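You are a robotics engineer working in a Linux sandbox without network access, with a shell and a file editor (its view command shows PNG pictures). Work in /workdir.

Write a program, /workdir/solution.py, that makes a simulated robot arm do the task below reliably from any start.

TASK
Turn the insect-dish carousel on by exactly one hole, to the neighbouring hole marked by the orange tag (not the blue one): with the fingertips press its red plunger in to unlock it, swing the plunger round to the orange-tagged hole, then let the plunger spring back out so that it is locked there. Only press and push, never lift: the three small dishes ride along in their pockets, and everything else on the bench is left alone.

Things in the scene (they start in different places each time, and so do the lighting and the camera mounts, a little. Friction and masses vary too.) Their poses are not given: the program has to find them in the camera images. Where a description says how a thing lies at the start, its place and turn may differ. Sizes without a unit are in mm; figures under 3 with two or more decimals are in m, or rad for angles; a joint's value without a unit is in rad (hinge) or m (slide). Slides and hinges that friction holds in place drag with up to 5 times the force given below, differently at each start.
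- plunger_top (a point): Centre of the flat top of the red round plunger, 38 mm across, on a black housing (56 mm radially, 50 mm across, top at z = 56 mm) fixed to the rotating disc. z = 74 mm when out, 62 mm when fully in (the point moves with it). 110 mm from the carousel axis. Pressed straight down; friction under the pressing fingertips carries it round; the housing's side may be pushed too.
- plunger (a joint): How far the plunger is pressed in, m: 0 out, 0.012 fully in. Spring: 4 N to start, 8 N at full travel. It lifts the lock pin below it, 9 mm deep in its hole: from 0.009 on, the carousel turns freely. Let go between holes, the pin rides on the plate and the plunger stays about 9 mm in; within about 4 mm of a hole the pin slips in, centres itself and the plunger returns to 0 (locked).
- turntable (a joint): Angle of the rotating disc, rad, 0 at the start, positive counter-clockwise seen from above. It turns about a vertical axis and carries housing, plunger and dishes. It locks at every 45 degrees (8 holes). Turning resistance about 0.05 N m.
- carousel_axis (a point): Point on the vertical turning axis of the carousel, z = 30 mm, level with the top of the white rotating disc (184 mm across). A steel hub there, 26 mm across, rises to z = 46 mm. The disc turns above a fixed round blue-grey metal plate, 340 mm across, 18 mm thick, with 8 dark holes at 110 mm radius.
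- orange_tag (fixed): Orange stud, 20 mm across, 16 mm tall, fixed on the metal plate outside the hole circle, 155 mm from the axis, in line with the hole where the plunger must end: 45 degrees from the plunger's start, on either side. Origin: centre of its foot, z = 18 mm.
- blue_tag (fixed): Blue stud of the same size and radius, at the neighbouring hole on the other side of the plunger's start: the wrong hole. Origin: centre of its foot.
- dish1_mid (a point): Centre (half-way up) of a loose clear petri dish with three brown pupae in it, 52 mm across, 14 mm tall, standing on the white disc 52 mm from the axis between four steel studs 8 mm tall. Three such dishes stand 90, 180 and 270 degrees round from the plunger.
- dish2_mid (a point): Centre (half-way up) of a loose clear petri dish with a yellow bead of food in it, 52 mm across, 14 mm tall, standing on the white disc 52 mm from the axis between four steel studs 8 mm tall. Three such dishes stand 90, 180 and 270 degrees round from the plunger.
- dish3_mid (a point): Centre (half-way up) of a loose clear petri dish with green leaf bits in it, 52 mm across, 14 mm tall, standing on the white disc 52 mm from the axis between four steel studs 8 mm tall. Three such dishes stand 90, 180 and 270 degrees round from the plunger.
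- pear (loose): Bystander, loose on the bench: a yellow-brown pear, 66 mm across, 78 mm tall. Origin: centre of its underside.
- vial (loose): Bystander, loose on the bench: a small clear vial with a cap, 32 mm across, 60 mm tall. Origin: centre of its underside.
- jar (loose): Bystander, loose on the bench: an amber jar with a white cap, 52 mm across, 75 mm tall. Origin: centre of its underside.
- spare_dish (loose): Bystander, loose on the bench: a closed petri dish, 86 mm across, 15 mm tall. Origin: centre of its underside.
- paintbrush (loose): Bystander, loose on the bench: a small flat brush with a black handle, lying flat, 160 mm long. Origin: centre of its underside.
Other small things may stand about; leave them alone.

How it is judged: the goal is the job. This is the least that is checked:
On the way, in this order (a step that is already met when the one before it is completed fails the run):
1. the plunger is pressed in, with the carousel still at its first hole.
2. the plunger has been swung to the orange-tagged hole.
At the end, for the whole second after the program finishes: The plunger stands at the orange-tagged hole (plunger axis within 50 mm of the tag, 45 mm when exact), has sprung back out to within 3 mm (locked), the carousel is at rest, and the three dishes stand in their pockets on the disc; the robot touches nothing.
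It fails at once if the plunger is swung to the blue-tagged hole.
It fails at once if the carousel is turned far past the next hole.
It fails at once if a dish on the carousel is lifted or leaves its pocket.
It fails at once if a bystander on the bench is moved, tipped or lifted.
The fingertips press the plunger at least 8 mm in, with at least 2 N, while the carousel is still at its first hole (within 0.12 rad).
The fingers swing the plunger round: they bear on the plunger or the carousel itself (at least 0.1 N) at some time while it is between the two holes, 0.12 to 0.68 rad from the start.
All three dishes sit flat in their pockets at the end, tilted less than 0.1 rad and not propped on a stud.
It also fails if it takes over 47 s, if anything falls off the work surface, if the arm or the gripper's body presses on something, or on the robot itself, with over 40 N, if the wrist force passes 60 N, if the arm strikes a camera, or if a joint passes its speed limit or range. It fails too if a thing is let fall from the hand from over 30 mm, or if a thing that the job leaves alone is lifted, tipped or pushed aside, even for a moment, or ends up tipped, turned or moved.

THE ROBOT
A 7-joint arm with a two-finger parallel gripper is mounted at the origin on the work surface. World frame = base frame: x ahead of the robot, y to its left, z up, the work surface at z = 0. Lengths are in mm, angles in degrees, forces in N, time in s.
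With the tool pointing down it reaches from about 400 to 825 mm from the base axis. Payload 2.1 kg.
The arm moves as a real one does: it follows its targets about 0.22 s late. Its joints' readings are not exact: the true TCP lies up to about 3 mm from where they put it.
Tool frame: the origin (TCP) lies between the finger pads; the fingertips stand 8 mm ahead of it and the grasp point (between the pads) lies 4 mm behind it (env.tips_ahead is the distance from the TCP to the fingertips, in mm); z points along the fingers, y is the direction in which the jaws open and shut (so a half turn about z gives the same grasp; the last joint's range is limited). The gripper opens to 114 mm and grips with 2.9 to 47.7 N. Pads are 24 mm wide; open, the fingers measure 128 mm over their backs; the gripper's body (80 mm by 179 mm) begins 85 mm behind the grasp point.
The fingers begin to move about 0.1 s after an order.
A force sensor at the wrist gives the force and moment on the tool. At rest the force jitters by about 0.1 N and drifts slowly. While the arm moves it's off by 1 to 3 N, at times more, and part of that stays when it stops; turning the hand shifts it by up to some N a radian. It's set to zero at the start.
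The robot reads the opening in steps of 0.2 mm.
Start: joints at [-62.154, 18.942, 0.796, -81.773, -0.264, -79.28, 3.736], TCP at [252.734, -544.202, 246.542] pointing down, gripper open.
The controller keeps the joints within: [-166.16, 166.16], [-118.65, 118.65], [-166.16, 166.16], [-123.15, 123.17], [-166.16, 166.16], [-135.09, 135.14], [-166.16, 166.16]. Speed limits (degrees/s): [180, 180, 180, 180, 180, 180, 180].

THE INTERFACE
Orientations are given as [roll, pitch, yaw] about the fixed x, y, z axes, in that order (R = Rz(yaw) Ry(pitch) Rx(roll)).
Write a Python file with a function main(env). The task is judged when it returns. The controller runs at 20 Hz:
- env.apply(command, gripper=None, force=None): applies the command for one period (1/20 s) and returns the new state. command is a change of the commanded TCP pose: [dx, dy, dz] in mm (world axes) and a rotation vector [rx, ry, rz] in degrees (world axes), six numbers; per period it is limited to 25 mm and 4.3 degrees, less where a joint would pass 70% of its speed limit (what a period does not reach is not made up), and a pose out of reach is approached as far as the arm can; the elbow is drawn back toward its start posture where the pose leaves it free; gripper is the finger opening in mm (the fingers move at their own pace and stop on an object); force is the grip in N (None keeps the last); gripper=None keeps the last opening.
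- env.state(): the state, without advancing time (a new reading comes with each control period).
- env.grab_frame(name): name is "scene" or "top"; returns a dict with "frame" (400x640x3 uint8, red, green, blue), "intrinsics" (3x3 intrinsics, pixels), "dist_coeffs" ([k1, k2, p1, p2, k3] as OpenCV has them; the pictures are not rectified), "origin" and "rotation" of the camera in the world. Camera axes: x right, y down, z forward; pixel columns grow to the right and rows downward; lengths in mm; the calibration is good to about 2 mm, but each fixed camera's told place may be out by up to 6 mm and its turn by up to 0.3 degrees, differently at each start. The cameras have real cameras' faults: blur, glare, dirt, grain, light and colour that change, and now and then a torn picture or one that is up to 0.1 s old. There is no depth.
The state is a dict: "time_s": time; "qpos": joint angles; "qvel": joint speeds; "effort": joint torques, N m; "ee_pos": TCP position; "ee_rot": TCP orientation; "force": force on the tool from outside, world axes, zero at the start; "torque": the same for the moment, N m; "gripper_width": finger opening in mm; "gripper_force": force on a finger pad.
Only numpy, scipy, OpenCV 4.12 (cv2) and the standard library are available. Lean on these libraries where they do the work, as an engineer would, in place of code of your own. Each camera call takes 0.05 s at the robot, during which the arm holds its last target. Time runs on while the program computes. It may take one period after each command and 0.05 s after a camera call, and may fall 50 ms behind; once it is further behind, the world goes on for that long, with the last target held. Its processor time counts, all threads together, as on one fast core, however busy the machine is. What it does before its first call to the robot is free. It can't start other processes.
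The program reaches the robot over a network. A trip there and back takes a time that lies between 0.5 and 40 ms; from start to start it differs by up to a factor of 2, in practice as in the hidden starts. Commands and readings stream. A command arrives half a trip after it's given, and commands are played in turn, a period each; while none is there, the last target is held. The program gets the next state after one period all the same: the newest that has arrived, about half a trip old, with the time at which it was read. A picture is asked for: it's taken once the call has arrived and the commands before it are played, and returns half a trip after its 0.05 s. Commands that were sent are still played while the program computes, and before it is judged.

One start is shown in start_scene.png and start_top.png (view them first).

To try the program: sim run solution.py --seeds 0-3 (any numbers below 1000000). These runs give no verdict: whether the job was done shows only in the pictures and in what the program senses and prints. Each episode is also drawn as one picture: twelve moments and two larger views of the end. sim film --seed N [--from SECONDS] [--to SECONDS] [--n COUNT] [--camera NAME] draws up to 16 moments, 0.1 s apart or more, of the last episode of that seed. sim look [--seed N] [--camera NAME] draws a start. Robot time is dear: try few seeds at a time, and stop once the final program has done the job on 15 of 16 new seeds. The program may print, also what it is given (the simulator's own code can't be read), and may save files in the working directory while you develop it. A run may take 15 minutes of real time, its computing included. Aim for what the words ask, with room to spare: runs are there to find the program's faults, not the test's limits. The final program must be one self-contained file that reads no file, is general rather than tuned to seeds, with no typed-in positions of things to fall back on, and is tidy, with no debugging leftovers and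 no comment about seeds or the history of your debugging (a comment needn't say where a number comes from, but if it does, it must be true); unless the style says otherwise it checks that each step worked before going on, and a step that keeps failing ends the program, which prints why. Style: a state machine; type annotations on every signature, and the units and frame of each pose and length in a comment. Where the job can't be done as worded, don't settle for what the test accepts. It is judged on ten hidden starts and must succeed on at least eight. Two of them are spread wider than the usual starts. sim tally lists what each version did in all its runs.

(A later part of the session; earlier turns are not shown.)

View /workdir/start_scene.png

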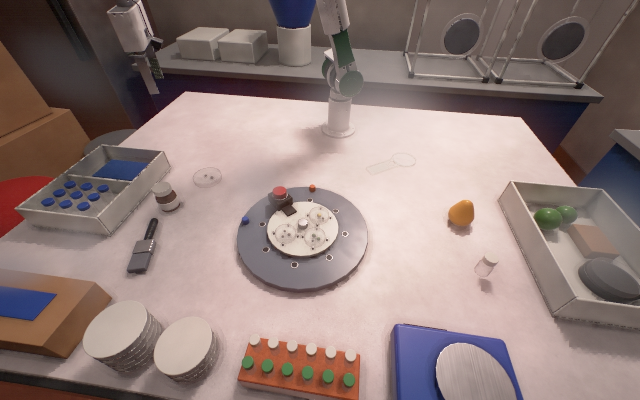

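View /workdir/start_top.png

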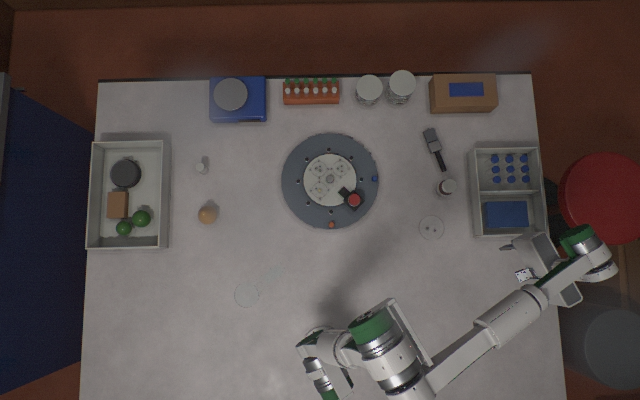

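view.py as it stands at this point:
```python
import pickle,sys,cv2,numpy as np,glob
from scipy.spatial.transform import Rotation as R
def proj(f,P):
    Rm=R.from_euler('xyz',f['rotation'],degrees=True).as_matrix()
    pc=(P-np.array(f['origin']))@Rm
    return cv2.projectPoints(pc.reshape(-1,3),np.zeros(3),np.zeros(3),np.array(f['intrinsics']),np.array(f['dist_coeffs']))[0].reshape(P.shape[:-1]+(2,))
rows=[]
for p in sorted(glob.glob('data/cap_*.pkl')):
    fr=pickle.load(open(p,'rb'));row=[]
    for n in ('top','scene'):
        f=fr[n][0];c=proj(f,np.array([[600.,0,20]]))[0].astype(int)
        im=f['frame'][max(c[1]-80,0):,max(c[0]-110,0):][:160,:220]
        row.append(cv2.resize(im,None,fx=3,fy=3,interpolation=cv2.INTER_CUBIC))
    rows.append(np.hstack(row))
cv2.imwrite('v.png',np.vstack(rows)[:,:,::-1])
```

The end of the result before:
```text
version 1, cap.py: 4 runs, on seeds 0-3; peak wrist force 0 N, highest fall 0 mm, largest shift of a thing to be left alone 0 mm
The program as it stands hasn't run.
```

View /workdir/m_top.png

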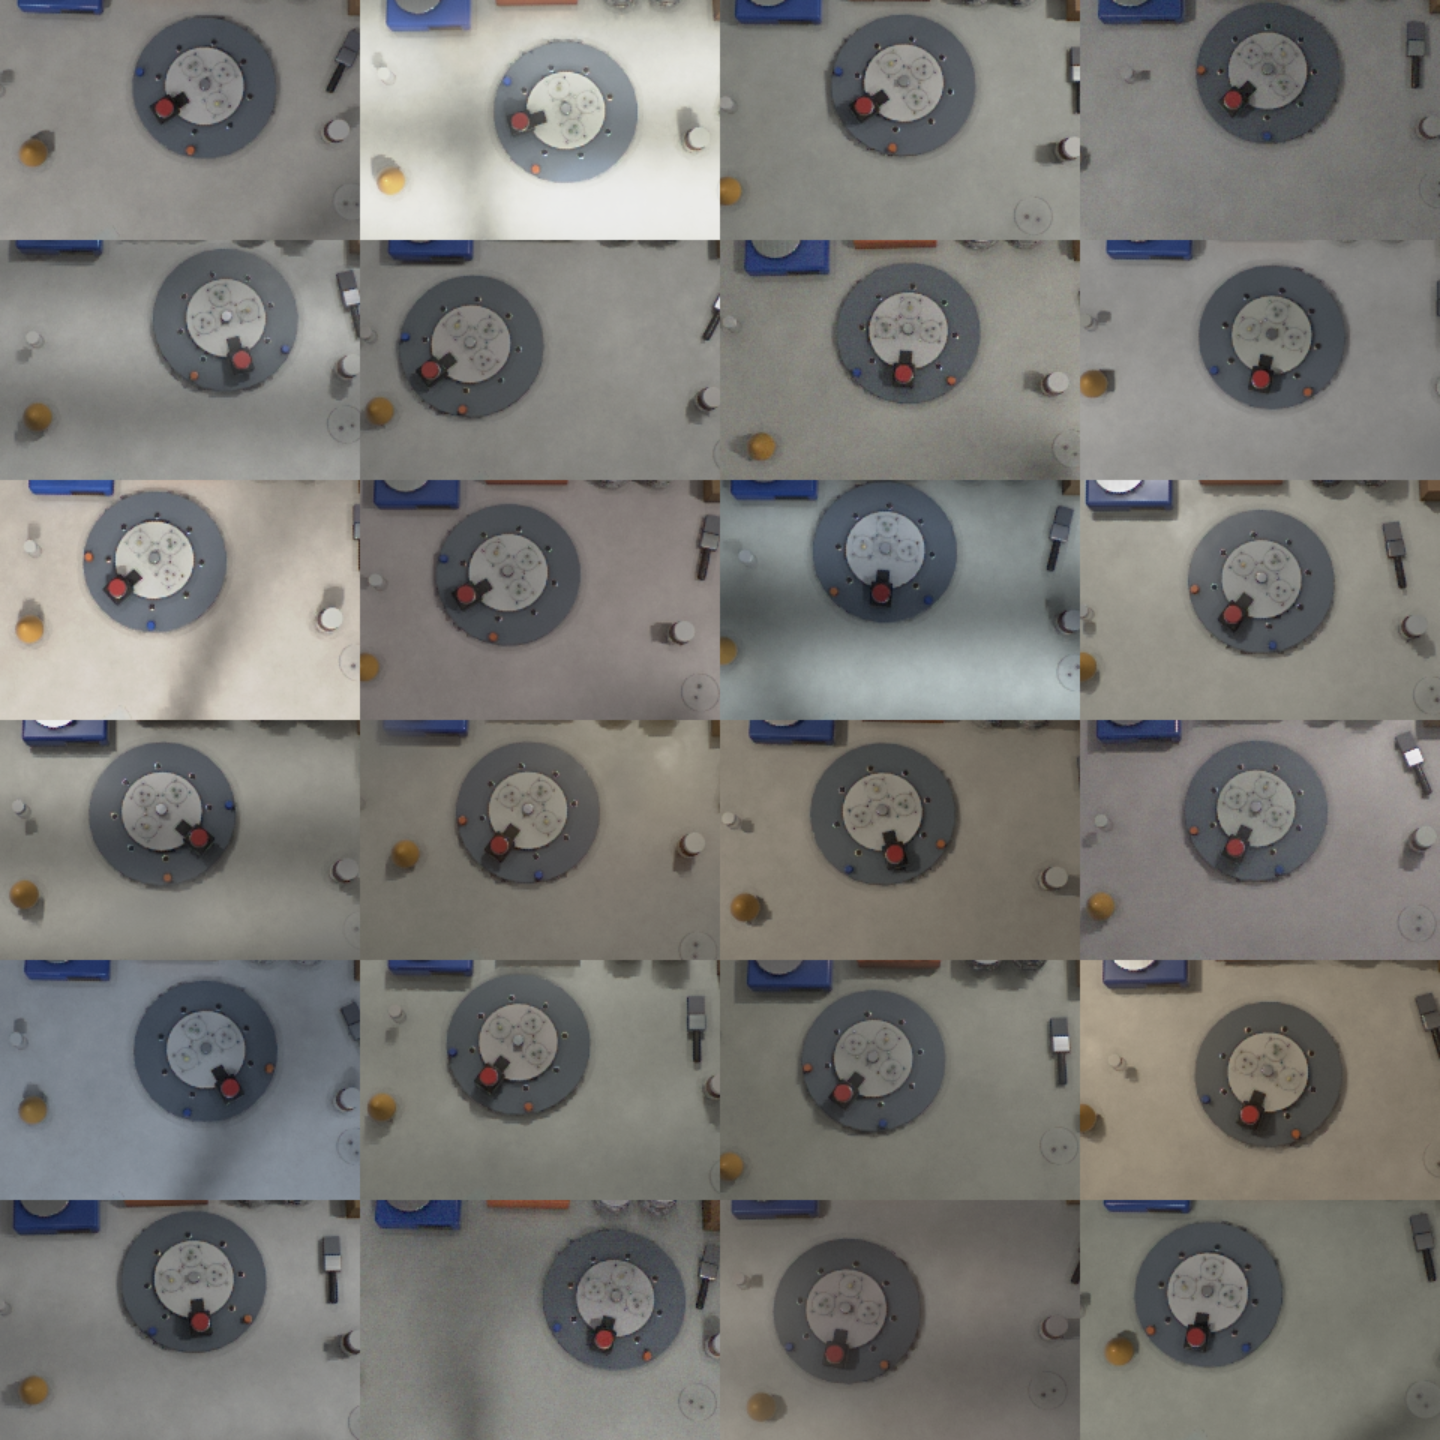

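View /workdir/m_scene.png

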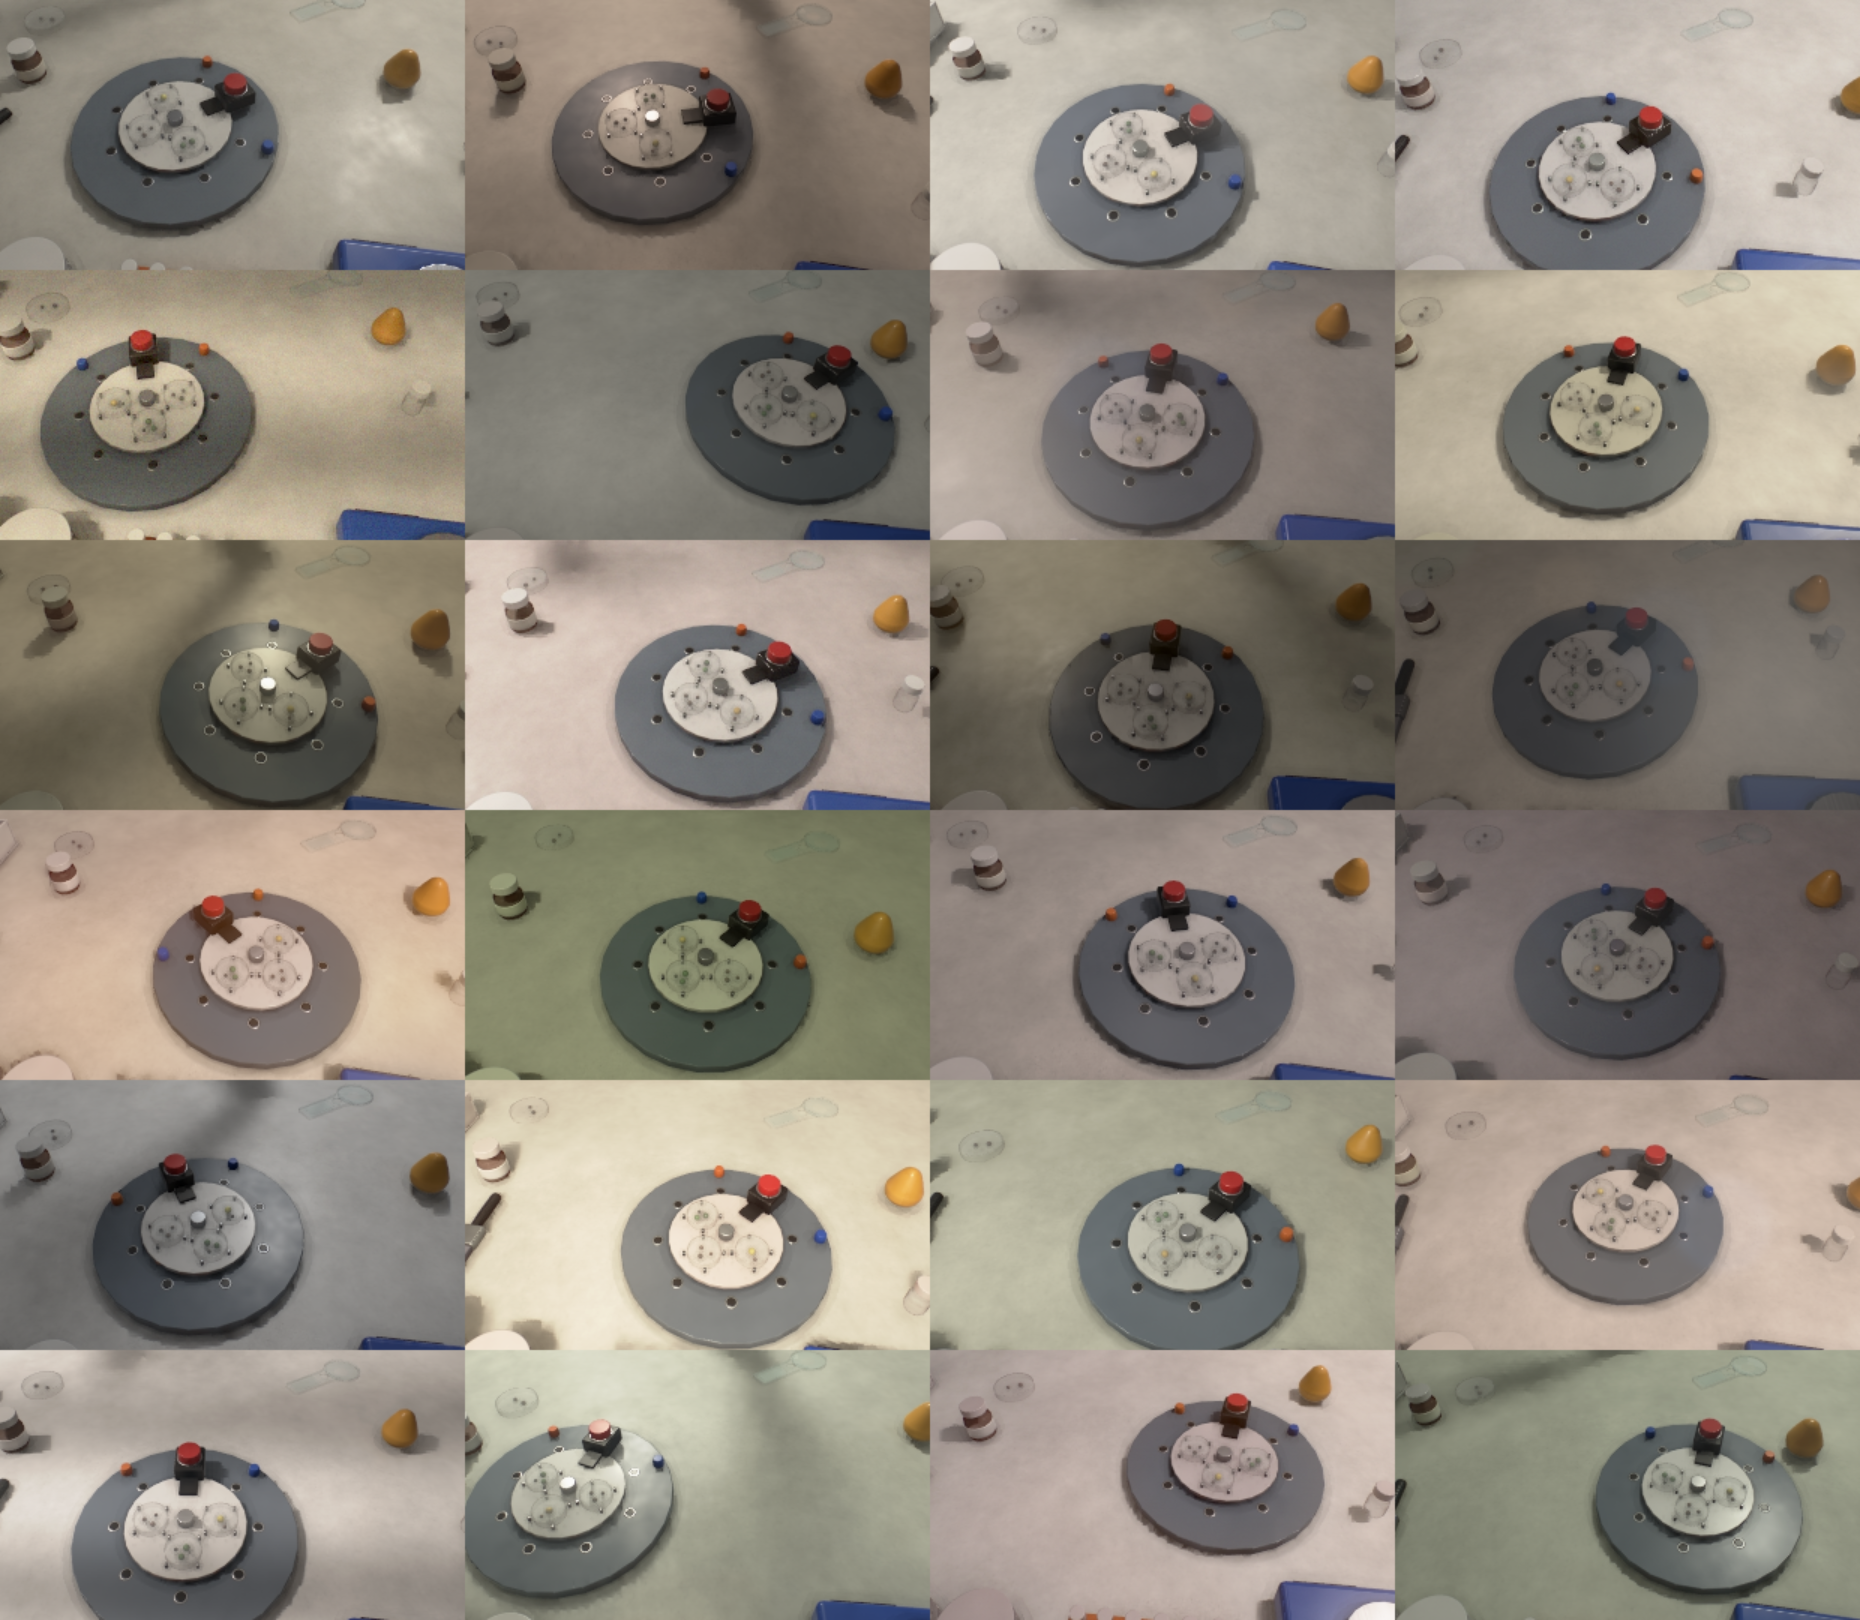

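```bash
cd /workdir; cat > part_vision.py <<'E'
"""Turn the insect-dish carousel on by one hole, to the orange tag.

The two cameras find the carousel. The shut fingertips press the plunger onto
its stop and carry it round by friction; the scene camera checks the angle
before they let go. The wrist force tells whether the plunger springs back out,
and a last look confirms where it stands.

Units: mm, rad, N and s unless a name or comment says otherwise. Positions are in
the world (robot base) frame; a bearing is counter-clockwise from world x, seen
from above.
"""
from __future__ import annotations

from dataclasses import dataclass
from enum import Enum, auto
from typing import Any, Callable

import cv2
import numpy as np
from scipy.optimize import least_squares
from scipy.spatial.transform import Rotation

Array = np.ndarray

# The carousel: radii in mm, heights (_Z) in mm above the bench, world frame.
PLATE_RADIUS, PLATE_Z = 170.0, 18.0
DISC_RADIUS, DISC_Z = 92.0, 30.0
TAG_ORBIT, TAG_RADIUS, TAG_MID_Z = 155.0, 10.0, 26.0
PLUNGER_ORBIT, PLUNGER_RADIUS = 110.0, 19.0
HOUSING_Z, PLUNGER_OUT_Z = 56.0, 74.0
PLUNGER_TRAVEL = 12.0  # mm
HOLE_PITCH = np.pi / 4  # rad

# Part of the bench that is searched for the carousel: mm, world frame.
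SEARCH_X, SEARCH_Y = (100.0, 1050.0), (-650.0, 650.0)
CAMERAS = ("scene", "top")


class StepFailed(Exception):
    """A step did not work; the message says why."""


def unit(bearing: float | Array) -> Array:
    """Horizontal unit vector(s), world xy, along a bearing in rad."""
    return np.stack([np.cos(bearing), np.sin(bearing)], axis=-1)


def bearing_of(vector: Array) -> float:
    """Bearing in rad of a world xy vector."""
    return float(np.arctan2(vector[1], vector[0]))


def wrap(angle: float) -> float:
    """The same angle within -pi..pi, rad."""
    return float((angle + np.pi) % (2 * np.pi) - np.pi)


# ---------------------------------------------------------------- vision


class View:
    """The median of a few frames of one fixed camera, addressed in world coordinates."""

    def __init__(self, frames: list[dict[str, Any]]) -> None:
        self.rgb = np.median([f["frame"] for f in frames], axis=0).astype(np.float32)
        self.intrinsics = np.array(frames[0]["intrinsics"], float)  # pixels
        self.distortion = np.array(frames[0]["dist_coeffs"], float)
        self.origin = np.array(frames[0]["origin"], float)  # mm, world
        self.axes = Rotation.from_euler("xyz", frames[0]["rotation"], degrees=True).as_matrix()

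    def sample(self, xy: Array, z: float) -> Array:
        """Colours (rows, cols, 3) seen at world points xy (rows, cols, 2) at height z, mm."""
        points = np.dstack([xy, np.full(xy.shape[:2], z)])
        in_camera = ((points - self.origin) @ self.axes).reshape(-1, 3)
        pixels, _ = cv2.projectPoints(in_camera, np.zeros(3), np.zeros(3),
                                      self.intrinsics, self.distortion)
        pixels = pixels.reshape(xy.shape).astype(np.float32)
        return cv2.remap(self.rgb, pixels, None, cv2.INTER_CUBIC, borderMode=cv2.BORDER_REPLICATE)


def grid(x_range: tuple[float, float], y_range: tuple[float, float], step: float) -> Array:
    """Regular grid (rows, cols, 2) of xy points, mm."""
    xs, ys = (np.arange(low, high + step / 2, step) for low, high in (x_range, y_range))
    return np.stack(np.meshgrid(xs, ys, indexing="ij"), axis=-1)


def polar(centre: Array, bearings: Array, radii: Array) -> Array:
    """World xy points (bearings, radii, 2) round a centre; mm and rad."""
    return centre + unit(bearings)[:, None] * radii[None, :, None]


def brightness(rgb: Array) -> Array:
    return rgb.mean(axis=-1)


def redness(rgb: Array) -> Array:
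    return rgb[..., 0] - rgb[..., 1]


def warmth(rgb: Array) -> Array:
    """High for orange, low for blue."""
    return rgb[..., 0] - rgb[..., 2]


def fit_rim(centre: Array, radius: float, bearings: Array, offsets: Array,
            profiles: Array) -> tuple[Array, float]:
    """Fit a circle to the steepest fall of radial profiles taken at radius + offsets (mm).

    Returns its centre (mm, world xy) and the share of the profiles that agree with it.
    """
    fall = -np.gradient(cv2.GaussianBlur(profiles.astype(np.float32), (9, 1), 0), axis=1)
    edge = polar(centre, bearings, radius + offsets)[np.arange(len(bearings)), fall.argmax(axis=1)]

    def residuals(circle: Array) -> Array:
        misfit = np.linalg.norm(edge - circle[:2], axis=1) - circle[2]
        return np.append(misfit, circle[2] - radius)

    fit = least_squares(residuals, [*centre, radius], loss="cauchy", f_scale=1.0)
    return fit.x[:2], float(np.mean(np.abs(fit.fun[:-1]) < 2.5))


def find_axis(view: View) -> Array:
    """The carousel's axis (mm, world xy): the centre of a bright disc on a dark plate."""
    step = 6.0  # mm
    bench = grid(SEARCH_X, SEARCH_Y, step)
    picture = np.log(np.maximum(brightness(view.sample(bench, PLATE_Z)), 0) + 10)
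    half = 33 * step  # mm: the plate and a margin of bench
    radii = np.linalg.norm(grid((-half, half), (-half, half), step), axis=-1)
    template = ((radii < DISC_RADIUS) | (radii > PLATE_RADIUS)).astype(np.float32)
    scores = cv2.matchTemplate(picture, template, cv2.TM_CCOEFF_NORMED)
    axis = bench[np.unravel_index(scores.argmax(), scores.shape)] + half

    bearings = np.linspace(0, 2 * np.pi, 120, endpoint=False)
    for reach in (24.0, 8.0):  # mm searched to either side of the disc's rim
        offsets = np.arange(-reach, reach, 0.5)
        colours = view.sample(polar(axis, bearings, DISC_RADIUS + offsets), DISC_Z)
        axis, agreeing = fit_rim(axis, DISC_RADIUS, bearings, offsets, brightness(colours))
    if agreeing < 0.5:
        raise StepFailed("no white disc on a dark plate")
    return axis


def disc_colour(view: View, axis: Array) -> Array:
    """Colour of the white disc round the axis (mm, world xy): the reference for white."""
    ring = polar(axis, np.linspace(0, 2 * np.pi, 60), np.linspace(25.0, 85.0, 10))
    return np.maximum(np.median(view.sample(ring, DISC_Z), axis=(0, 1)), 1.0)


def find_spot(view: View, axis: Array, orbit: float, radius: float, z: float,
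              tint: Callable[[Array], Array], near: float | None = None) -> Array | None:
    """Centre (mm, world xy) of a coloured stud of a given radius and mid-height z (mm).

    It is sought `orbit` mm from the axis: all round, or close to the bearing `near`.
    """
    white = disc_colour(view, axis)
    bearings = np.radians(np.arange(360.0))
    ring = polar(axis, bearings, orbit + np.linspace(-0.6, 0.6, 5) * radius)
    strength = tint(view.sample(ring, z) / white).mean(axis=1)
    background = np.median(strength)
    if near is not None:
        strength[np.cos(bearings - near) < np.cos(HOLE_PITCH / 4)] = background
    if strength.max() - background < 0.06:
        return None

    centre = axis + orbit * unit(bearings[strength.argmax()])
    reach = radius + 10.0  # mm: room for blur and for the stud's side
    patch = grid((-reach, reach), (-reach, reach), 1.0)
    inside = np.linalg.norm(patch, axis=-1) <= reach
    for _ in range(3):
        level = (tint(view.sample(centre + patch, z) / white) - background) * inside
        weight = np.clip(level / level.max() - 0.35, 0.0, 0.2)
        centre = centre + np.tensordot(weight, patch, 2) / weight.sum()
    return centre


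@dataclass
class Sighting:
    """What one camera sees: mm, world xy, each with that camera's calibration error."""

    axis: Array
    plunger: Array
    orange: Array | None
    blue: Array | None
E
cat > tv.py <<'E'
import pickle,glob,time,cv2
from part_vision import *
def go(name,v):
    t=time.process_time()
    try: a=find_axis(v)
    except StepFailed as e: print(name,e); return
    p=find_spot(v,a,110,19,66,redness)
    b=bearing_of(p-a)
    out=f'{name} axis {a.round(1)} pl r={np.linalg.norm(p-a):.1f} b={np.degrees(b)%360:.1f}'
    for nm,tint in (('o',warmth),('b',lambda c:-warmth(c))):
        for s in (1,-1):
            q=find_spot(v,a,155,10,26,tint,b+s*HOLE_PITCH)
            if q is not None: out+=f' | {nm} r={np.linalg.norm(q-a):.1f} d={np.degrees(wrap(bearing_of(q-a)-b)):.1f}'
    print(out,f't={time.process_time()-t:.2f}')
for p in sorted(glob.glob('data/cap_*.pkl')):
    fr=pickle.load(open(p,'rb'))
    for n in CAMERAS: go(n.ljust(5),View(fr[n][:3]))
for n in CAMERAS:
  for s in range(10,34):
    f=dict(fr[n][0]);f['frame']=cv2.imread(f'looks/{n}_{s}.png')[:,:,::-1]
    go(f'{n}{s}',View([f]))
E
python3 tv.py
```

```text
scene axis [613.1 -40.7] pl r=110.4 b=146.6 | o r=163.6 d=52.2 | o r=154.4 d=-45.1 | b r=157.0 d=43.9 t=0.04
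top   axis [619.  -44.1] pl r=108.8 b=145.8 | o r=155.3 d=-44.8 | b r=154.4 d=45.1 t=0.03
scene axis [ 551.9 -130.2] pl r=110.8 b=190.8 | o r=155.1 d=-44.8 | b r=154.9 d=44.7 t=0.03
top   axis [ 550.2 -136.2] pl r=109.5 b=191.3 | o r=154.8 d=-45.5 | b r=154.8 d=45.0 t=0.03
scene axis [650.7   6.2] pl r=113.4 b=209.1 | o r=159.0 d=-43.6 | b r=156.0 d=44.5 t=0.03
top   axis [640.7  15.8] pl r=108.6 b=210.5 | o r=154.7 d=-45.7 | b r=155.0 d=44.5 t=0.03
scene axis [ 641.3 -106.2] pl r=112.6 b=132.6 | o r=158.4 d=43.6 | b r=155.8 d=-44.8 t=0.03
top   axis [ 651.8 -102.9] pl r=108.5 b=130.6 | o r=155.0 d=45.2 | b r=155.4 d=-44.8 t=0.03
scene10 axis [583.8 -72.7] pl r=116.7 b=126.9 | o r=167.6 d=43.3 | b r=160.8 d=-45.6 t=0.03
scene11 axis [582.3 -51.7] pl r=112.7 b=109.2 | o r=157.0 d=42.4 | b r=154.4 d=-46.2 t=0.04
scene12 axis [638.7  -5.1] pl r=109.6 b=124.5 | o r=152.5 d=43.7 | b r=152.5 d=-45.7 t=0.03
scene13 axis [665.3 -13.2] pl r=110.3 b=136.8 | o r=165.5 d=54.5 | o r=154.3 d=-44.4 | b r=149.9 d=42.9 t=0.04
scene14 axis [ 612.2 -114.4] pl r=114.2 b=198.2 | o r=157.2 d=-45.3 | b r=160.9 d=45.0 t=0.03
scene15 axis [564.9 176.6] pl r=113.9 b=132.5 | o r=156.4 d=44.9 | b r=158.6 d=-45.1 t=0.03
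scene16 axis [626.    5.5] pl r=112.8 b=176.2 | o r=156.6 d=44.0 | b r=158.6 d=-44.6 t=0.03
scene17 axis [606.8  -7.8] pl r=112.4 b=171.0 | o r=152.9 d=45.0 | b r=158.0 d=-44.0 t=0.03
scene18 axis [623.4  84.7] pl r=117.6 b=135.1 | o r=162.2 d=-44.2 | b r=159.7 d=43.0 t=0.03
scene19 axis [625.7  64.1] pl r=111.5 b=124.9 | o r=148.4 d=43.4 | b r=155.3 d=-44.2 t=0.03
scene20 axis [641.8  21. ] pl r=112.2 b=178.7 | o r=159.9 d=51.7 | o r=157.7 d=-44.4 | b r=160.2 d=43.7 t=0.03
scene21 axis [597.9 -28. ] pl r=115.5 b=149.4 | o r=160.3 d=-44.9 | b r=159.6 d=43.0 | b r=148.1 d=-35.3 t=0.03
scene22 axis [621.5  67.6] pl r=107.6 b=228.4 | o r=148.8 d=-45.6 | b r=151.5 d=44.3 t=0.03
scene23 axis [630.4  41.7] pl r=108.8 b=142.8 | o r=165.4 d=35.4 | o r=154.4 d=-44.4 | b r=146.3 d=45.4 t=0.04
scene24 axis [614.7  67.4] pl r=113.4 b=196.2 | o r=158.3 d=45.6 | b r=156.9 d=-45.2 t=0.03
scene25 axis [614.7  11.3] pl r=109.2 b=150.8 | o r=153.8 d=-45.0 | b r=150.6 d=45.4 t=0.03
scene26 axis [623.9 -26.3] pl r=110.3 b=210.6 | o r=153.9 d=45.7 | b r=154.2 d=-45.1 t=0.03
scene27 axis [636.4  75.3] pl r=107.5 b=143.3 | o r=146.1 d=45.0 | b r=152.6 d=-44.6 t=0.03
scene28 axis [638.9  68.8] pl r=115.4 b=145.2 | o r=172.8 d=36.1 | o r=162.2 d=-44.4 | b r=152.0 d=44.2 t=0.03
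scene29 axis [582.6  22. ] pl r=105.7 b=156.8 | o r=145.2 d=45.5 | b r=151.0 d=-44.6 t=0.03
scene30 axis [680.5 -36.2] pl r=111.6 b=187.4 | o r=156.5 d=45.3 | b r=154.6 d=-45.1 t=0.03
scene31 axis [ 636.6 -181. ] pl r=109.4 b=209.7 | o r=149.5 d=-34.5 t=0.03
scene32 axis [526.2 127.5] pl r=115.6 b=170.2 | o r=153.6 d=45.1 | b r=166.2 d=-43.5 t=0.03
scene33 axis [589.6 141.3] pl r=112.3 b=170.1 | o r=157.9 d=-44.6 | b r=153.4 d=44.2 t=0.03
top10 axis [630.8 -65.3] pl r=107.6 b=122.6 | o r=152.8 d=44.9 | b r=153.1 d=-45.6 t=0.03
top11 axis [573.9 -67.6] pl r=107.9 b=107.0 | o r=151.4 d=45.8 | b r=150.4 d=-44.2 t=0.03
top12 axis [638.3 -18.1] pl r=108.0 b=124.2 | o r=153.1 d=45.7 | b r=153.2 d=-45.1 t=0.03
top13 axis [667.3 -27.4] pl r=108.9 b=134.1 | o r=153.8 d=-45.1 | b r=153.4 d=44.9 t=0.03
top14 axis [ 649.8 -114.9] pl r=110.6 b=196.2 | o r=153.7 d=-45.1 | b r=153.9 d=45.1 t=0.03
top15 axis [590.1 148.4] pl r=108.2 b=127.9 | o r=151.7 d=45.5 | b r=152.1 d=-44.7 t=0.03
top16 axis [619.7 -28.6] pl r=106.3 b=173.4 | o r=151.1 d=46.2 | b r=152.1 d=-44.2 t=0.03
top17 axis [609.5 -36.1] pl r=110.0 b=166.5 | o r=154.2 d=44.7 | b r=154.7 d=-45.2 t=0.03
top18 axis [645.8  49.2] pl r=108.9 b=131.6 | o r=151.7 d=-44.6 | b r=152.8 d=45.3 t=0.03
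top19 axis [616.2  63.6] pl r=108.2 b=121.9 | o r=152.4 d=45.5 | b r=151.8 d=-44.6 t=0.03
top20 axis [669.4  24.4] pl r=109.2 b=175.6 | o r=152.7 d=-46.0 | b r=153.7 d=43.9 t=0.03
top21 axis [600.2 -12.6] pl r=108.1 b=144.0 | o r=154.9 d=-45.5 | b r=154.2 d=45.0 t=0.03
top22 axis [619.1  32.5] pl r=108.6 b=230.5 | o r=154.5 d=-45.8 | b r=154.9 d=44.9 t=0.03
top23 axis [621.2  18.2] pl r=108.0 b=143.9 | o r=152.1 d=-45.2 | b r=151.1 d=45.1 t=0.03
top24 axis [617.8  31. ] pl r=107.9 b=195.3 | o r=153.0 d=44.8 | b r=152.8 d=-45.5 t=0.03
top25 axis [ 6.253e+02 -3.000e-01] pl r=107.8 b=154.6 | o r=151.3 d=-44.9 | b r=151.2 d=45.6 t=0.03
top26 axis [622.4 -68.6] pl r=108.7 b=208.2 | o r=151.9 d=44.4 | b r=152.2 d=-45.2 t=0.03
top27 axis [640.5  40.4] pl r=108.0 b=143.3 | o r=152.4 d=45.3 | b r=152.5 d=-45.3 t=0.03
top28 axis [602.4  51.9] pl r=108.5 b=142.6 | o r=151.9 d=-44.6 | b r=151.0 d=45.7 t=0.03
top29 axis [570.  -27.1] pl r=110.2 b=158.1 | o r=154.5 d=45.3 | b r=154.8 d=-44.7 t=0.03
top30 axis [647.  -41.4] pl r=107.2 b=186.6 | o r=154.0 d=45.7 | b r=153.1 d=-44.8 t=0.03
top31 axis [ 601.6 -181.4] pl r=105.1 b=162.8 | o r=150.8 d=44.3 | b r=149.9 d=-45.9 t=0.03
top32 axis [578.1 113.5] pl r=110.2 b=168.7 | o r=154.7 d=45.1 | b r=154.9 d=-45.0 t=0.03
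top33 axis [616.4 110.6] pl r=111.1 b=168.3 | o r=156.0 d=-44.3 | b r=155.5 d=45.5 t=0.03
```

```bash
cd /workdir; python3 - <<'E'
src=open('part_vision.py').read()
head=src[:src.index('def find_spot')]
head=head.replace('''def fit_rim(''','''def coolness(rgb: Array) -> Array:
    return -warmth(rgb)


@dataclass(frozen=True)
class Stud:
    """An upright coloured cylinder on the carousel."""

    orbit: float  # mm from the axis
    radius: float  # mm
    z: float  # mm, world: half-way up
    holes_on: int  # holes from the plunger's start, in the sense of the wanted turn
    tint: Callable[[Array], Array]


PLUNGER = Stud(PLUNGER_ORBIT, PLUNGER_RADIUS, (HOUSING_Z + PLUNGER_OUT_Z) / 2, 0, redness)
ORANGE_TAG = Stud(TAG_ORBIT, TAG_RADIUS, TAG_MID_Z, 1, warmth)
BLUE_TAG = Stud(TAG_ORBIT, TAG_RADIUS, TAG_MID_Z, -1, coolness)
STUDS = (PLUNGER, ORANGE_TAG, BLUE_TAG)


def fit_rim(''')
head=head.replace('''    """High for orange, low for blue."""\n''','')
rest='''def ring_contrast(view: View, axis: Array, stud: Stud) -> Array:
    """How far the stud's tint stands out at each whole degree of bearing round the axis."""
    radii = stud.orbit + np.linspace(-0.6, 0.6, 5) * stud.radius
    colours = view.sample(polar(axis, np.radians(np.arange(360.0)), radii), stud.z)
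    tint = stud.tint(colours / disc_colour(view, axis)).mean(axis=1)
    return uniform_filter1d(tint - np.median(tint), 5, mode="wrap")


def find_stud(view: View, axis: Array, stud: Stud, bearing: float) -> Array | None:
    """Centre (mm, world xy) of a stud expected at a bearing (rad); None if it isn't there."""
    white = disc_colour(view, axis)
    expected = axis + stud.orbit * unit(bearing)
    reach = stud.radius + 10.0  # mm: room for blur and for the stud's side
    patch = grid((-reach, reach), (-reach, reach), 1.0)
    inside = np.linalg.norm(patch, axis=-1) <= reach
    centre = expected
    for _ in range(3):
        tint = stud.tint(view.sample(centre + patch, stud.z) / white)
        level = (tint - np.median(tint[~inside])) * inside
        if level.max() < MIN_CONTRAST:
            return None
        weight = np.clip(level / level.max() - 0.35, 0.0, 0.2)
        centre = centre + np.tensordot(weight, patch, 2) / weight.sum()
    return centre if np.linalg.norm(centre - expected) < 10.0 else None


def find_plunger_foot(view: View, guess: Array) -> Array | None:
    """Plunger axis (mm, world xy) from the near half of its foot, which fingers don't hide."""
    bearings = bearing_of(view.origin[:2] - guess) + np.radians(np.linspace(-90, 90, 41))
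    centre = guess
    for reach in (16.0, 8.0, 6.0):  # mm searched to either side of the rim
        offsets = np.arange(-reach, reach, 0.25)
        red = redness(view.sample(polar(centre, bearings, PLUNGER_RADIUS + offsets), HOUSING_Z))
        centre, agreeing = fit_rim(centre, PLUNGER_RADIUS, bearings, offsets, red)
    return centre if agreeing > 0.7 and np.linalg.norm(centre - guess) < 25.0 else None


@dataclass
class Carousel:
    """Where the carousel stands and which way it has to turn."""

    axis: Array  # mm, world xy
    axis_seen_by: dict[str, Array]  # mm, world xy, each with its camera's calibration error
    start: float  # rad: bearing of the plunger's first hole
    sense: int  # +1 if the orange tag lies counter-clockwise, else -1

    @property
    def goal(self) -> float:
        """Bearing of the orange-tagged hole, rad."""
        return self.start + self.sense * HOLE_PITCH


def find_carousel(views: dict[str, View]) -> Carousel:
    """Locate the carousel at its first hole, from every camera that sees it."""
    axes = {name: axis for name, view in views.items() if (axis := find_axis(view)) is not None}
    if not axes:
        raise StepFailed("no camera sees the carousel")
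    if np.linalg.norm(np.ptp(list(axes.values()), axis=0)) > 35.0:
        raise StepFailed("the cameras disagree about where the carousel is")

    # The plunger between its two tags is matched as one pattern, for either sense of turn.
    scores = {1: np.zeros(360), -1: np.zeros(360)}
    for name, axis in axes.items():
        for stud in STUDS:
            contrast = np.sqrt(np.maximum(ring_contrast(views[name], axis, stud), 0.0))
            for sense in scores:
                scores[sense] += np.roll(contrast, -45 * sense * stud.holes_on)
    sense = max(scores, key=lambda s: scores[s].max())
    rough = np.radians(scores[sense].argmax())

    seen, errors = set(), []
    for name, axis in axes.items():
        for stud in STUDS:
            expected = rough + sense * stud.holes_on * HOLE_PITCH
            centre = find_stud(views[name], axis, stud, expected)
            if centre is not None:
                seen.add(stud)
                errors.append(wrap(bearing_of(centre - axis) - expected))
    if not {PLUNGER, ORANGE_TAG} <= seen:
        raise StepFailed("the plunger and the orange tag aren't both seen")
    return Carousel(np.mean(list(axes.values()), axis=0), axes,
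                    float(rough + np.median(errors)), sense)


def find_plunger_bearing(views: dict[str, View], carousel: Carousel) -> float:
    """Bearing (rad) of the uncovered plunger, somewhere on its way between the two holes."""
    axes = carousel.axis_seen_by
    contrast = sum(ring_contrast(views[name], axis, PLUNGER) for name, axis in axes.items())
    rough = np.radians(np.argmax(contrast))
    errors = [wrap(bearing_of(centre - axis) - rough) for name, axis in axes.items()
              if (centre := find_stud(views[name], axis, PLUNGER, rough)) is not None]
    if not errors:
        raise StepFailed("the plunger isn't seen")
    return carousel.start + wrap(rough + np.mean(errors) - carousel.start)


# ---------------------------------------------------------------- robot


def pointing_down(yaw: float) -> Rotation:
    """Tool orientation, world frame, with the fingers straight down; yaw in rad."""
    return Rotation.from_euler("xyz", [np.pi, 0.0, yaw])


class Robot:
    """Keeps the commanded fingertip pose and turns targets into the controller's steps."""

    def __init__(self, env: Any) -> None:
        self.env = env
        self.state = env.state()
        self.force_zero = 0.0  # N, world z
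        self.tip = self.measured_tip()  # commanded, mm, world
        self.orientation = self.measured_orientation()  # commanded, world
        self.yaw = float(self.orientation.as_euler("xyz")[2])  # commanded, rad

    def measured_orientation(self) -> Rotation:
        """Tool orientation in the world frame."""
        return Rotation.from_euler("xyz", self.state["ee_rot"], degrees=True)

    def measured_tip(self) -> Array:
        """Point between the fingertips: mm, world."""
        ahead = self.measured_orientation().apply([0.0, 0.0, self.env.tips_ahead])
        return np.asarray(self.state["ee_pos"], float) + ahead

    def push(self) -> float:
        """Force with which the fingertips press down, N."""
        return float(self.state["force"][2]) - self.force_zero

    def step(self, tip: Array, yaw: float) -> None:
        """Command a fingertip position (mm, world) and yaw (rad) for one period, jaws shut."""
        orientation = pointing_down(yaw)
        turn = (orientation * self.orientation.inv()).as_rotvec(degrees=True)
        self.state = self.env.apply([*(tip - self.tip), *turn], gripper=0.0, force=GRIP)
        self.tip, self.yaw, self.orientation = tip, yaw, orientation

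    def rise(self, dz: float) -> None:
        """Move the commanded fingertips dz mm along world z in one period."""
        self.step(self.tip + [0.0, 0.0, dz], self.yaw)

    def hold(self, seconds: float) -> None:
        for _ in range(round(seconds / PERIOD)):
            self.rise(0.0)

    def mean_push(self, seconds: float) -> float:
        """Hold still and average the downward push, N."""
        readings = []
        for _ in range(round(seconds / PERIOD)):
            self.rise(0.0)
            readings.append(self.push())
        return float(np.mean(readings))

    def tare(self) -> None:
        self.force_zero += self.mean_push(0.2)

    def travel(self, tip: Array, yaw: float) -> None:
        """Move through free space to tip (mm, world) and yaw (rad), curving round the base."""
        def cylindrical(point: Array, point_yaw: float) -> Array:
            return np.array([np.hypot(*point[:2]), bearing_of(point), point[2], point_yaw])

        first, last = cylindrical(self.tip, self.yaw), cylindrical(tip, yaw)
        seconds = max(np.linalg.norm(tip - self.tip) / TRAVEL_SPEED,
                      abs(yaw - self.yaw) / TRAVEL_TURN_SPEED, 0.4)
        for share in ease(seconds):
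            radius, bearing, z, yaw_now = first + share * (last - first)
            self.step(np.append(radius * unit(bearing), z), yaw_now)
            if np.linalg.norm(self.state["force"]) > MAX_FORCE:
                raise StepFailed("the hand met something on its way")

    def settle(self) -> None:
        """Come to rest in free space and take up any gap between command and reading."""
        wanted = self.tip
        for _ in range(3):
            self.hold(SETTLE_TIME)
            if np.linalg.norm(self.measured_tip() - wanted) < 1.0:
                return
            self.tip, self.orientation = self.measured_tip(), self.measured_orientation()
            self.travel(wanted, self.yaw)
        raise StepFailed("the arm doesn't reach its target")

    def look(self, camera: str) -> View:
        return View([self.env.grab_frame(camera) for _ in range(3)])


def ease(seconds: float) -> Array:
    """Share of a move that is done after each period, starting and ending gently."""
    count = int(np.ceil(seconds / PERIOD))
    return (1 - np.cos(np.pi * np.arange(1, count + 1) / count)) / 2


# ---------------------------------------------------------------- the job


class State(Enum):
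    SURVEY = auto()
    APPROACH = auto()
    PRESS = auto()
    SWING = auto()
    ALIGN = auto()
    RELEASE = auto()
    WITHDRAW = auto()
    INSPECT = auto()
    DONE = auto()


class Job:
    """The state machine: each state's method checks its work and returns the next state."""

    carousel: Carousel

    def __init__(self, robot: Robot) -> None:
        self.robot = robot
        self.home = (robot.tip, robot.yaw)  # mm, world, and rad: out of the cameras' way
        self.bearing = 0.0  # rad: where the plunger is believed to be
        self.foot_goal: Array | None = None  # mm, world xy: the goal as the scene camera sees it
        self.stop_z = 0.0  # mm, world: fingertip height with the plunger on its stop
        self.locked = True

    def survey(self) -> State:
        self.carousel = find_carousel({name: self.robot.look(name) for name in CAMERAS})
        self.bearing = self.carousel.start
        return State.APPROACH

    def approach(self) -> State:
        robot, carousel = self.robot, self.carousel
        spot = carousel.axis + PLUNGER_ORBIT * unit(self.bearing)  # mm, world xy
        # The hand turns with the disc and ends at yaw 0, its broad side to the scene camera.
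        yaw = self.bearing - carousel.goal
        robot.travel(np.append(spot, TRAVEL_Z), yaw)
        robot.travel(np.append(spot, HOVER_Z), yaw)
        robot.settle()
        robot.tare()
        if robot.state["gripper_width"] > 3.0:
            raise StepFailed("the fingers didn't shut")
        return State.PRESS

    def press(self) -> State:
        robot = self.robot
        for _ in range(160):
            push = robot.push()
            if push > PRESS_FORCE - 1.0:
                break
            robot.rise(-0.5 if push < 2.5 else -0.15)
            if robot.tip[2] < 54: raise StepFailed("deep")
        for _ in range(15):
            robot.rise(self.force_correction())
        self.stop_z = robot.measured_tip()[2]
        foot = self.see_foot(self.bearing)
        print("foot", foot, self.stop_z)
        if foot is not None:
            self.foot_goal = foot + PLUNGER_ORBIT * (unit(self.carousel.goal) - unit(self.bearing))
        return State.SWING

    def force_correction(self) -> float:
        """Rise (mm, world z) for this period that keeps the push at PRESS_FORCE."""
        return float(np.clip(FORCE_GAIN * (self.robot.push() - PRESS_FORCE), -0.1, 0.3))

    def see_foot(self, bearing: float) -> Array | None:
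        """The pressed plunger near a bearing (rad) as the scene camera sees it: mm, world xy."""
        axis = self.carousel.axis_seen_by.get("scene")
        if axis is None:
            return None
        return find_plunger_foot(self.robot.look("scene"), axis + PLUNGER_ORBIT * unit(bearing))

    def carry_to_goal(self) -> None:
        """Carry the pressed plunger along its circle from self.bearing to the goal."""
        robot = self.robot
        turn = self.carousel.goal - self.bearing  # rad
        pivot = robot.tip[:2] - PLUNGER_ORBIT * unit(self.bearing)  # mm, world xy
        first_yaw = robot.yaw
        for share in ease(0.4 + abs(turn) * PLUNGER_ORBIT / SWING_SPEED):
            spot = pivot + PLUNGER_ORBIT * unit(self.bearing + share * turn)
            robot.step(np.append(spot, robot.tip[2] + self.force_correction()),
                       first_yaw + share * turn)
            if np.linalg.norm(robot.state["force"]) > MAX_FORCE:
                raise StepFailed("the carousel resists the turn")
        robot.hold(SETTLE_TIME)
        self.bearing = self.carousel.goal

    def swing(self) -> State:
        self.carry_to_goal()
        return State.ALIGN

    def align(self) -> State:
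        goal = self.carousel.goal
        for _ in range(4):
            foot = self.see_foot(goal)
            if foot is None or self.foot_goal is None:
                break
            error = float((foot - self.foot_goal) @ unit(goal + np.pi / 2))  # mm along the circle
            print("align", error, float((foot - self.foot_goal) @ unit(goal)))
            if abs(error) < ALIGN_TOLERANCE:
                break
            self.bearing = goal + error / PLUNGER_ORBIT
            self.carry_to_goal()
        return State.RELEASE

    def release(self) -> State:
        robot = self.robot
        for _ in range(20):
            robot.rise(0.4)
        robot.hold(SETTLE_TIME)
        following = robot.mean_push(0.2)
        for _ in range(15):
            robot.rise(1.0)
        robot.hold(SETTLE_TIME)
        free = robot.mean_push(0.2)
        print("release", following, free)
        self.locked = following - free > 2.5
        return State.WITHDRAW

    def withdraw(self) -> State:
        robot = self.robot
        robot.travel(np.append(robot.tip[:2], TRAVEL_Z), robot.yaw)
        robot.travel(*self.home)
        robot.hold(SETTLE_TIME)
        return State.INSPECT

    def inspect(self) -> State:
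        views = {name: self.robot.look(name) for name in CAMERAS}
        self.bearing = find_plunger_bearing(views, self.carousel)
        print("inspect", (self.bearing - self.carousel.goal) * PLUNGER_ORBIT, self.locked)
        return State.DONE

    def run(self) -> None:
        state = State.SURVEY
        while state is not State.DONE:
            print(state.name, self.robot.state["time_s"])
            state = getattr(self, state.name.lower())()


def main(env: Any) -> None:
    Job(Robot(env)).run()
'''
head=head.replace('''def find_axis(view: View) -> Array:''','def find_axis(view: View) -> Array | None:').replace('''    if agreeing < 0.5:
        raise StepFailed("no white disc on a dark plate")
    return axis
''','''    return axis if agreeing > 0.5 else None
''').replace('from scipy.optimize','from scipy.ndimage import uniform_filter1d\nfrom scipy.optimize').replace('''CAMERAS = ("scene", "top")
''','''CAMERAS = ("scene", "top")
MIN_CONTRAST = 0.08  # faintest tint that counts, as a share of the disc's white

# Motion. Heights are those of the fingertips: mm, world frame.
PERIOD = 0.05  # s
SETTLE_TIME = 0.45  # s
TRAVEL_Z, HOVER_Z = 200.0, PLUNGER_OUT_Z + 9.0
TRAVEL_SPEED, SWING_SPEED = 220.0, 30.0  # mm/s, on average
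TRAVEL_TURN_SPEED = 0.7  # rad/s, on average
GRIP = 30.0  # N
PRESS_FORCE = 12.0  # N: half as much again as the spring's 8 N, so on the stop
FORCE_GAIN = 0.01  # mm per period and N
MAX_FORCE = 35.0  # N
ALIGN_TOLERANCE = 1.2  # mm along the hole circle; the pin slips in within about 4
''')
open('solution.py','w').write(head+rest)
E
cat > mkdbg.sh <<'E'
cat solution.py > dbg.py
cat >> dbg.py <<'X'

_main = main
def main(env):
    import pickle, os
    log, frames = [], []
    class W:
        tips_ahead = env.tips_ahead
        def state(s): return env.state()
        def apply(s, c, **k):
            r = env.apply(c, **k); log.append((list(c), dict(r))); return r
        def grab_frame(s, n):
            f = env.grab_frame(n); frames.append((n, env.state()['time_s'], f)); return f
    try: _main(W())
    finally:
        p = f"data/run_{len([f for f in os.listdir('data') if f.startswith('run')]):03d}.pkl"
        print(p, 'end', env.state()['time_s']); pickle.dump((log, frames), open(p, 'wb'))
X
E
cat > tv.py <<'E'
import pickle,glob,time,cv2
from solution import *
def go(name,v):
    try: c=find_carousel(v); print(name,c.axis.round(1),round(np.degrees(c.start),1),c.sense, round(np.degrees(find_plunger_bearing(v,c)),1), [ (find_plunger_foot(v['scene'],a+110*unit(c.start))-a-110*unit(c.start)).round(1) for n,a in c.axis_seen_by.items() if n=='scene'])
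    except Exception as e: print(name,repr(e))
for p in sorted(glob.glob('data/cap_*.pkl')):
    fr=pickle.load(open(p,'rb'))
    go(p,{n:View(fr[n][:3]) for n in CAMERAS})
for s in range(10,34):
  for n in CAMERAS:
    f=dict(fr[n][0]);f['frame']=cv2.imread(f'looks/{n}_{s}.png')[:,:,::-1]
    go(f'{n}{s}',{n:View([f])})
E
python3 tv.py
```

```text
data/cap_000.pkl [616.  -42.4] 145.9 -1 146.4 [array([-1.4, -1.3])]
data/cap_001.pkl [ 551.1 -133.2] 191.0 -1 191.1 [array([-2.7, -0.9])]
data/cap_002.pkl [645.7  11. ] 209.9 -1 209.7 [array([-1.2, -0. ])]
data/cap_003.pkl [ 646.5 -104.6] 131.0 1 131.8 [array([-3.5, -0.4])]
scene10 StepFailed("the plunger and the orange tag aren't both seen")
top10 [630.8 -65.3] 122.4 1 122.5 []
scene11 TypeError("unsupported operand type(s) for -: 'NoneType' and 'float'")
top11 [573.9 -67.6] 107.8 1 106.9 []
scene12 [638.7  -5.1] 123.8 1 124.9 [array([0.3, 0.3])]
top12 [638.3 -18.1] 124.1 1 124.1 []
scene13 [665.3 -13.2] 137.2 -1 137.2 [array([0.8, 0.6])]
top13 [667.3 -27.4] 134.0 -1 134.0 []
scene14 [ 612.2 -114.4] 198.2 -1 198.2 [array([-5.5, -1.8])]
top14 [ 649.8 -114.9] 196.2 -1 196.3 []
scene15 [564.9 176.6] 132.4 1 132.8 [array([-3.5,  3.3])]
top15 [590.1 148.4] 128.2 1 127.8 []
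scene16 [626.    5.5] 176.3 1 176.3 [array([-2.7,  1.3])]
top16 [619.7 -28.6] 174.3 1 173.4 []
scene17 [606.8  -7.8] 171.2 1 171.2 [array([-1.8, -0.5])]
top17 [609.5 -36.1] 166.4 1 166.5 []
scene18 StepFailed("the plunger and the orange tag aren't both seen")
top18 [645.8  49.2] 131.9 -1 131.5 []
scene19 [625.7  64.1] 125.4 1 125.4 [array([-0.7,  2.6])]
top19 [616.2  63.6] 122.2 1 121.7 []
scene20 [641.8  21. ] 178.8 -1 178.8 [array([-1.7, -0.1])]
top20 [669.4  24.4] 174.6 -1 175.5 []
scene21 [597.9 -28. ] 149.4 -1 149.7 [array([-3.3,  2.6])]
top21 [600.2 -12.6] 143.9 -1 143.9 []
scene22 [621.5  67.6] 227.7 -1 228.1 [array([1.5, 0.5])]
top22 [619.1  32.5] 230.4 -1 230.6 []
scene23 [630.4  41.7] 143.2 -1 143.1 [array([-0.4,  0.1])]
top23 [621.2  18.2] 143.8 -1 143.8 []
scene24 [614.7  67.4] 196.0 1 196.0 [array([-3.5, -2. ])]
top24 [617.8  31. ] 195.1 1 195.4 []
scene25 [614.7  11.3] 151.1 -1 151.1 [array([-0.6,  0.5])]
top25 [ 6.253e+02 -3.000e-01] 154.7 -1 154.5 []
scene26 [623.9 -26.3] 210.4 1 210.4 [array([-0.1, -0.7])]
top26 [622.4 -68.6] 208.0 1 208.3 []
scene27 [636.4  75.3] 143.5 1 143.5 [array([ 0.5, -0.7])]
top27 [640.5  40.4] 143.2 1 143.2 []
scene28 [638.9  68.8] 145.4 -1 145.4 [array([-5.5,  4. ])]
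top28 [602.4  51.9] 143.0 -1 142.5 []
scene29 [582.6  22. ] 157.2 1 157.0 [array([ 2.9, -1.5])]
top29 [570.  -27.1] 158.3 1 158.0 []
scene30 [680.5 -36.2] 187.5 1 187.5 [array([-1.8,  0.6])]
top30 [647.  -41.4] 186.8 1 186.6 []
scene31 [ 636.6 -181. ] 166.7 1 209.7 [array([-1.5,  0.8])]
top31 [ 601.6 -181.4] 162.0 1 162.8 []
scene32 [526.2 127.5] 170.2 1 170.2 [array([-4.8,  0.2])]
top32 [578.1 113.5] 168.7 1 168.6 []
scene33 [589.6 141.3] 170.1 -1 170.1 [array([ 0.4, -0.1])]
top33 [616.4 110.6] 168.8 -1 168.3 []
```

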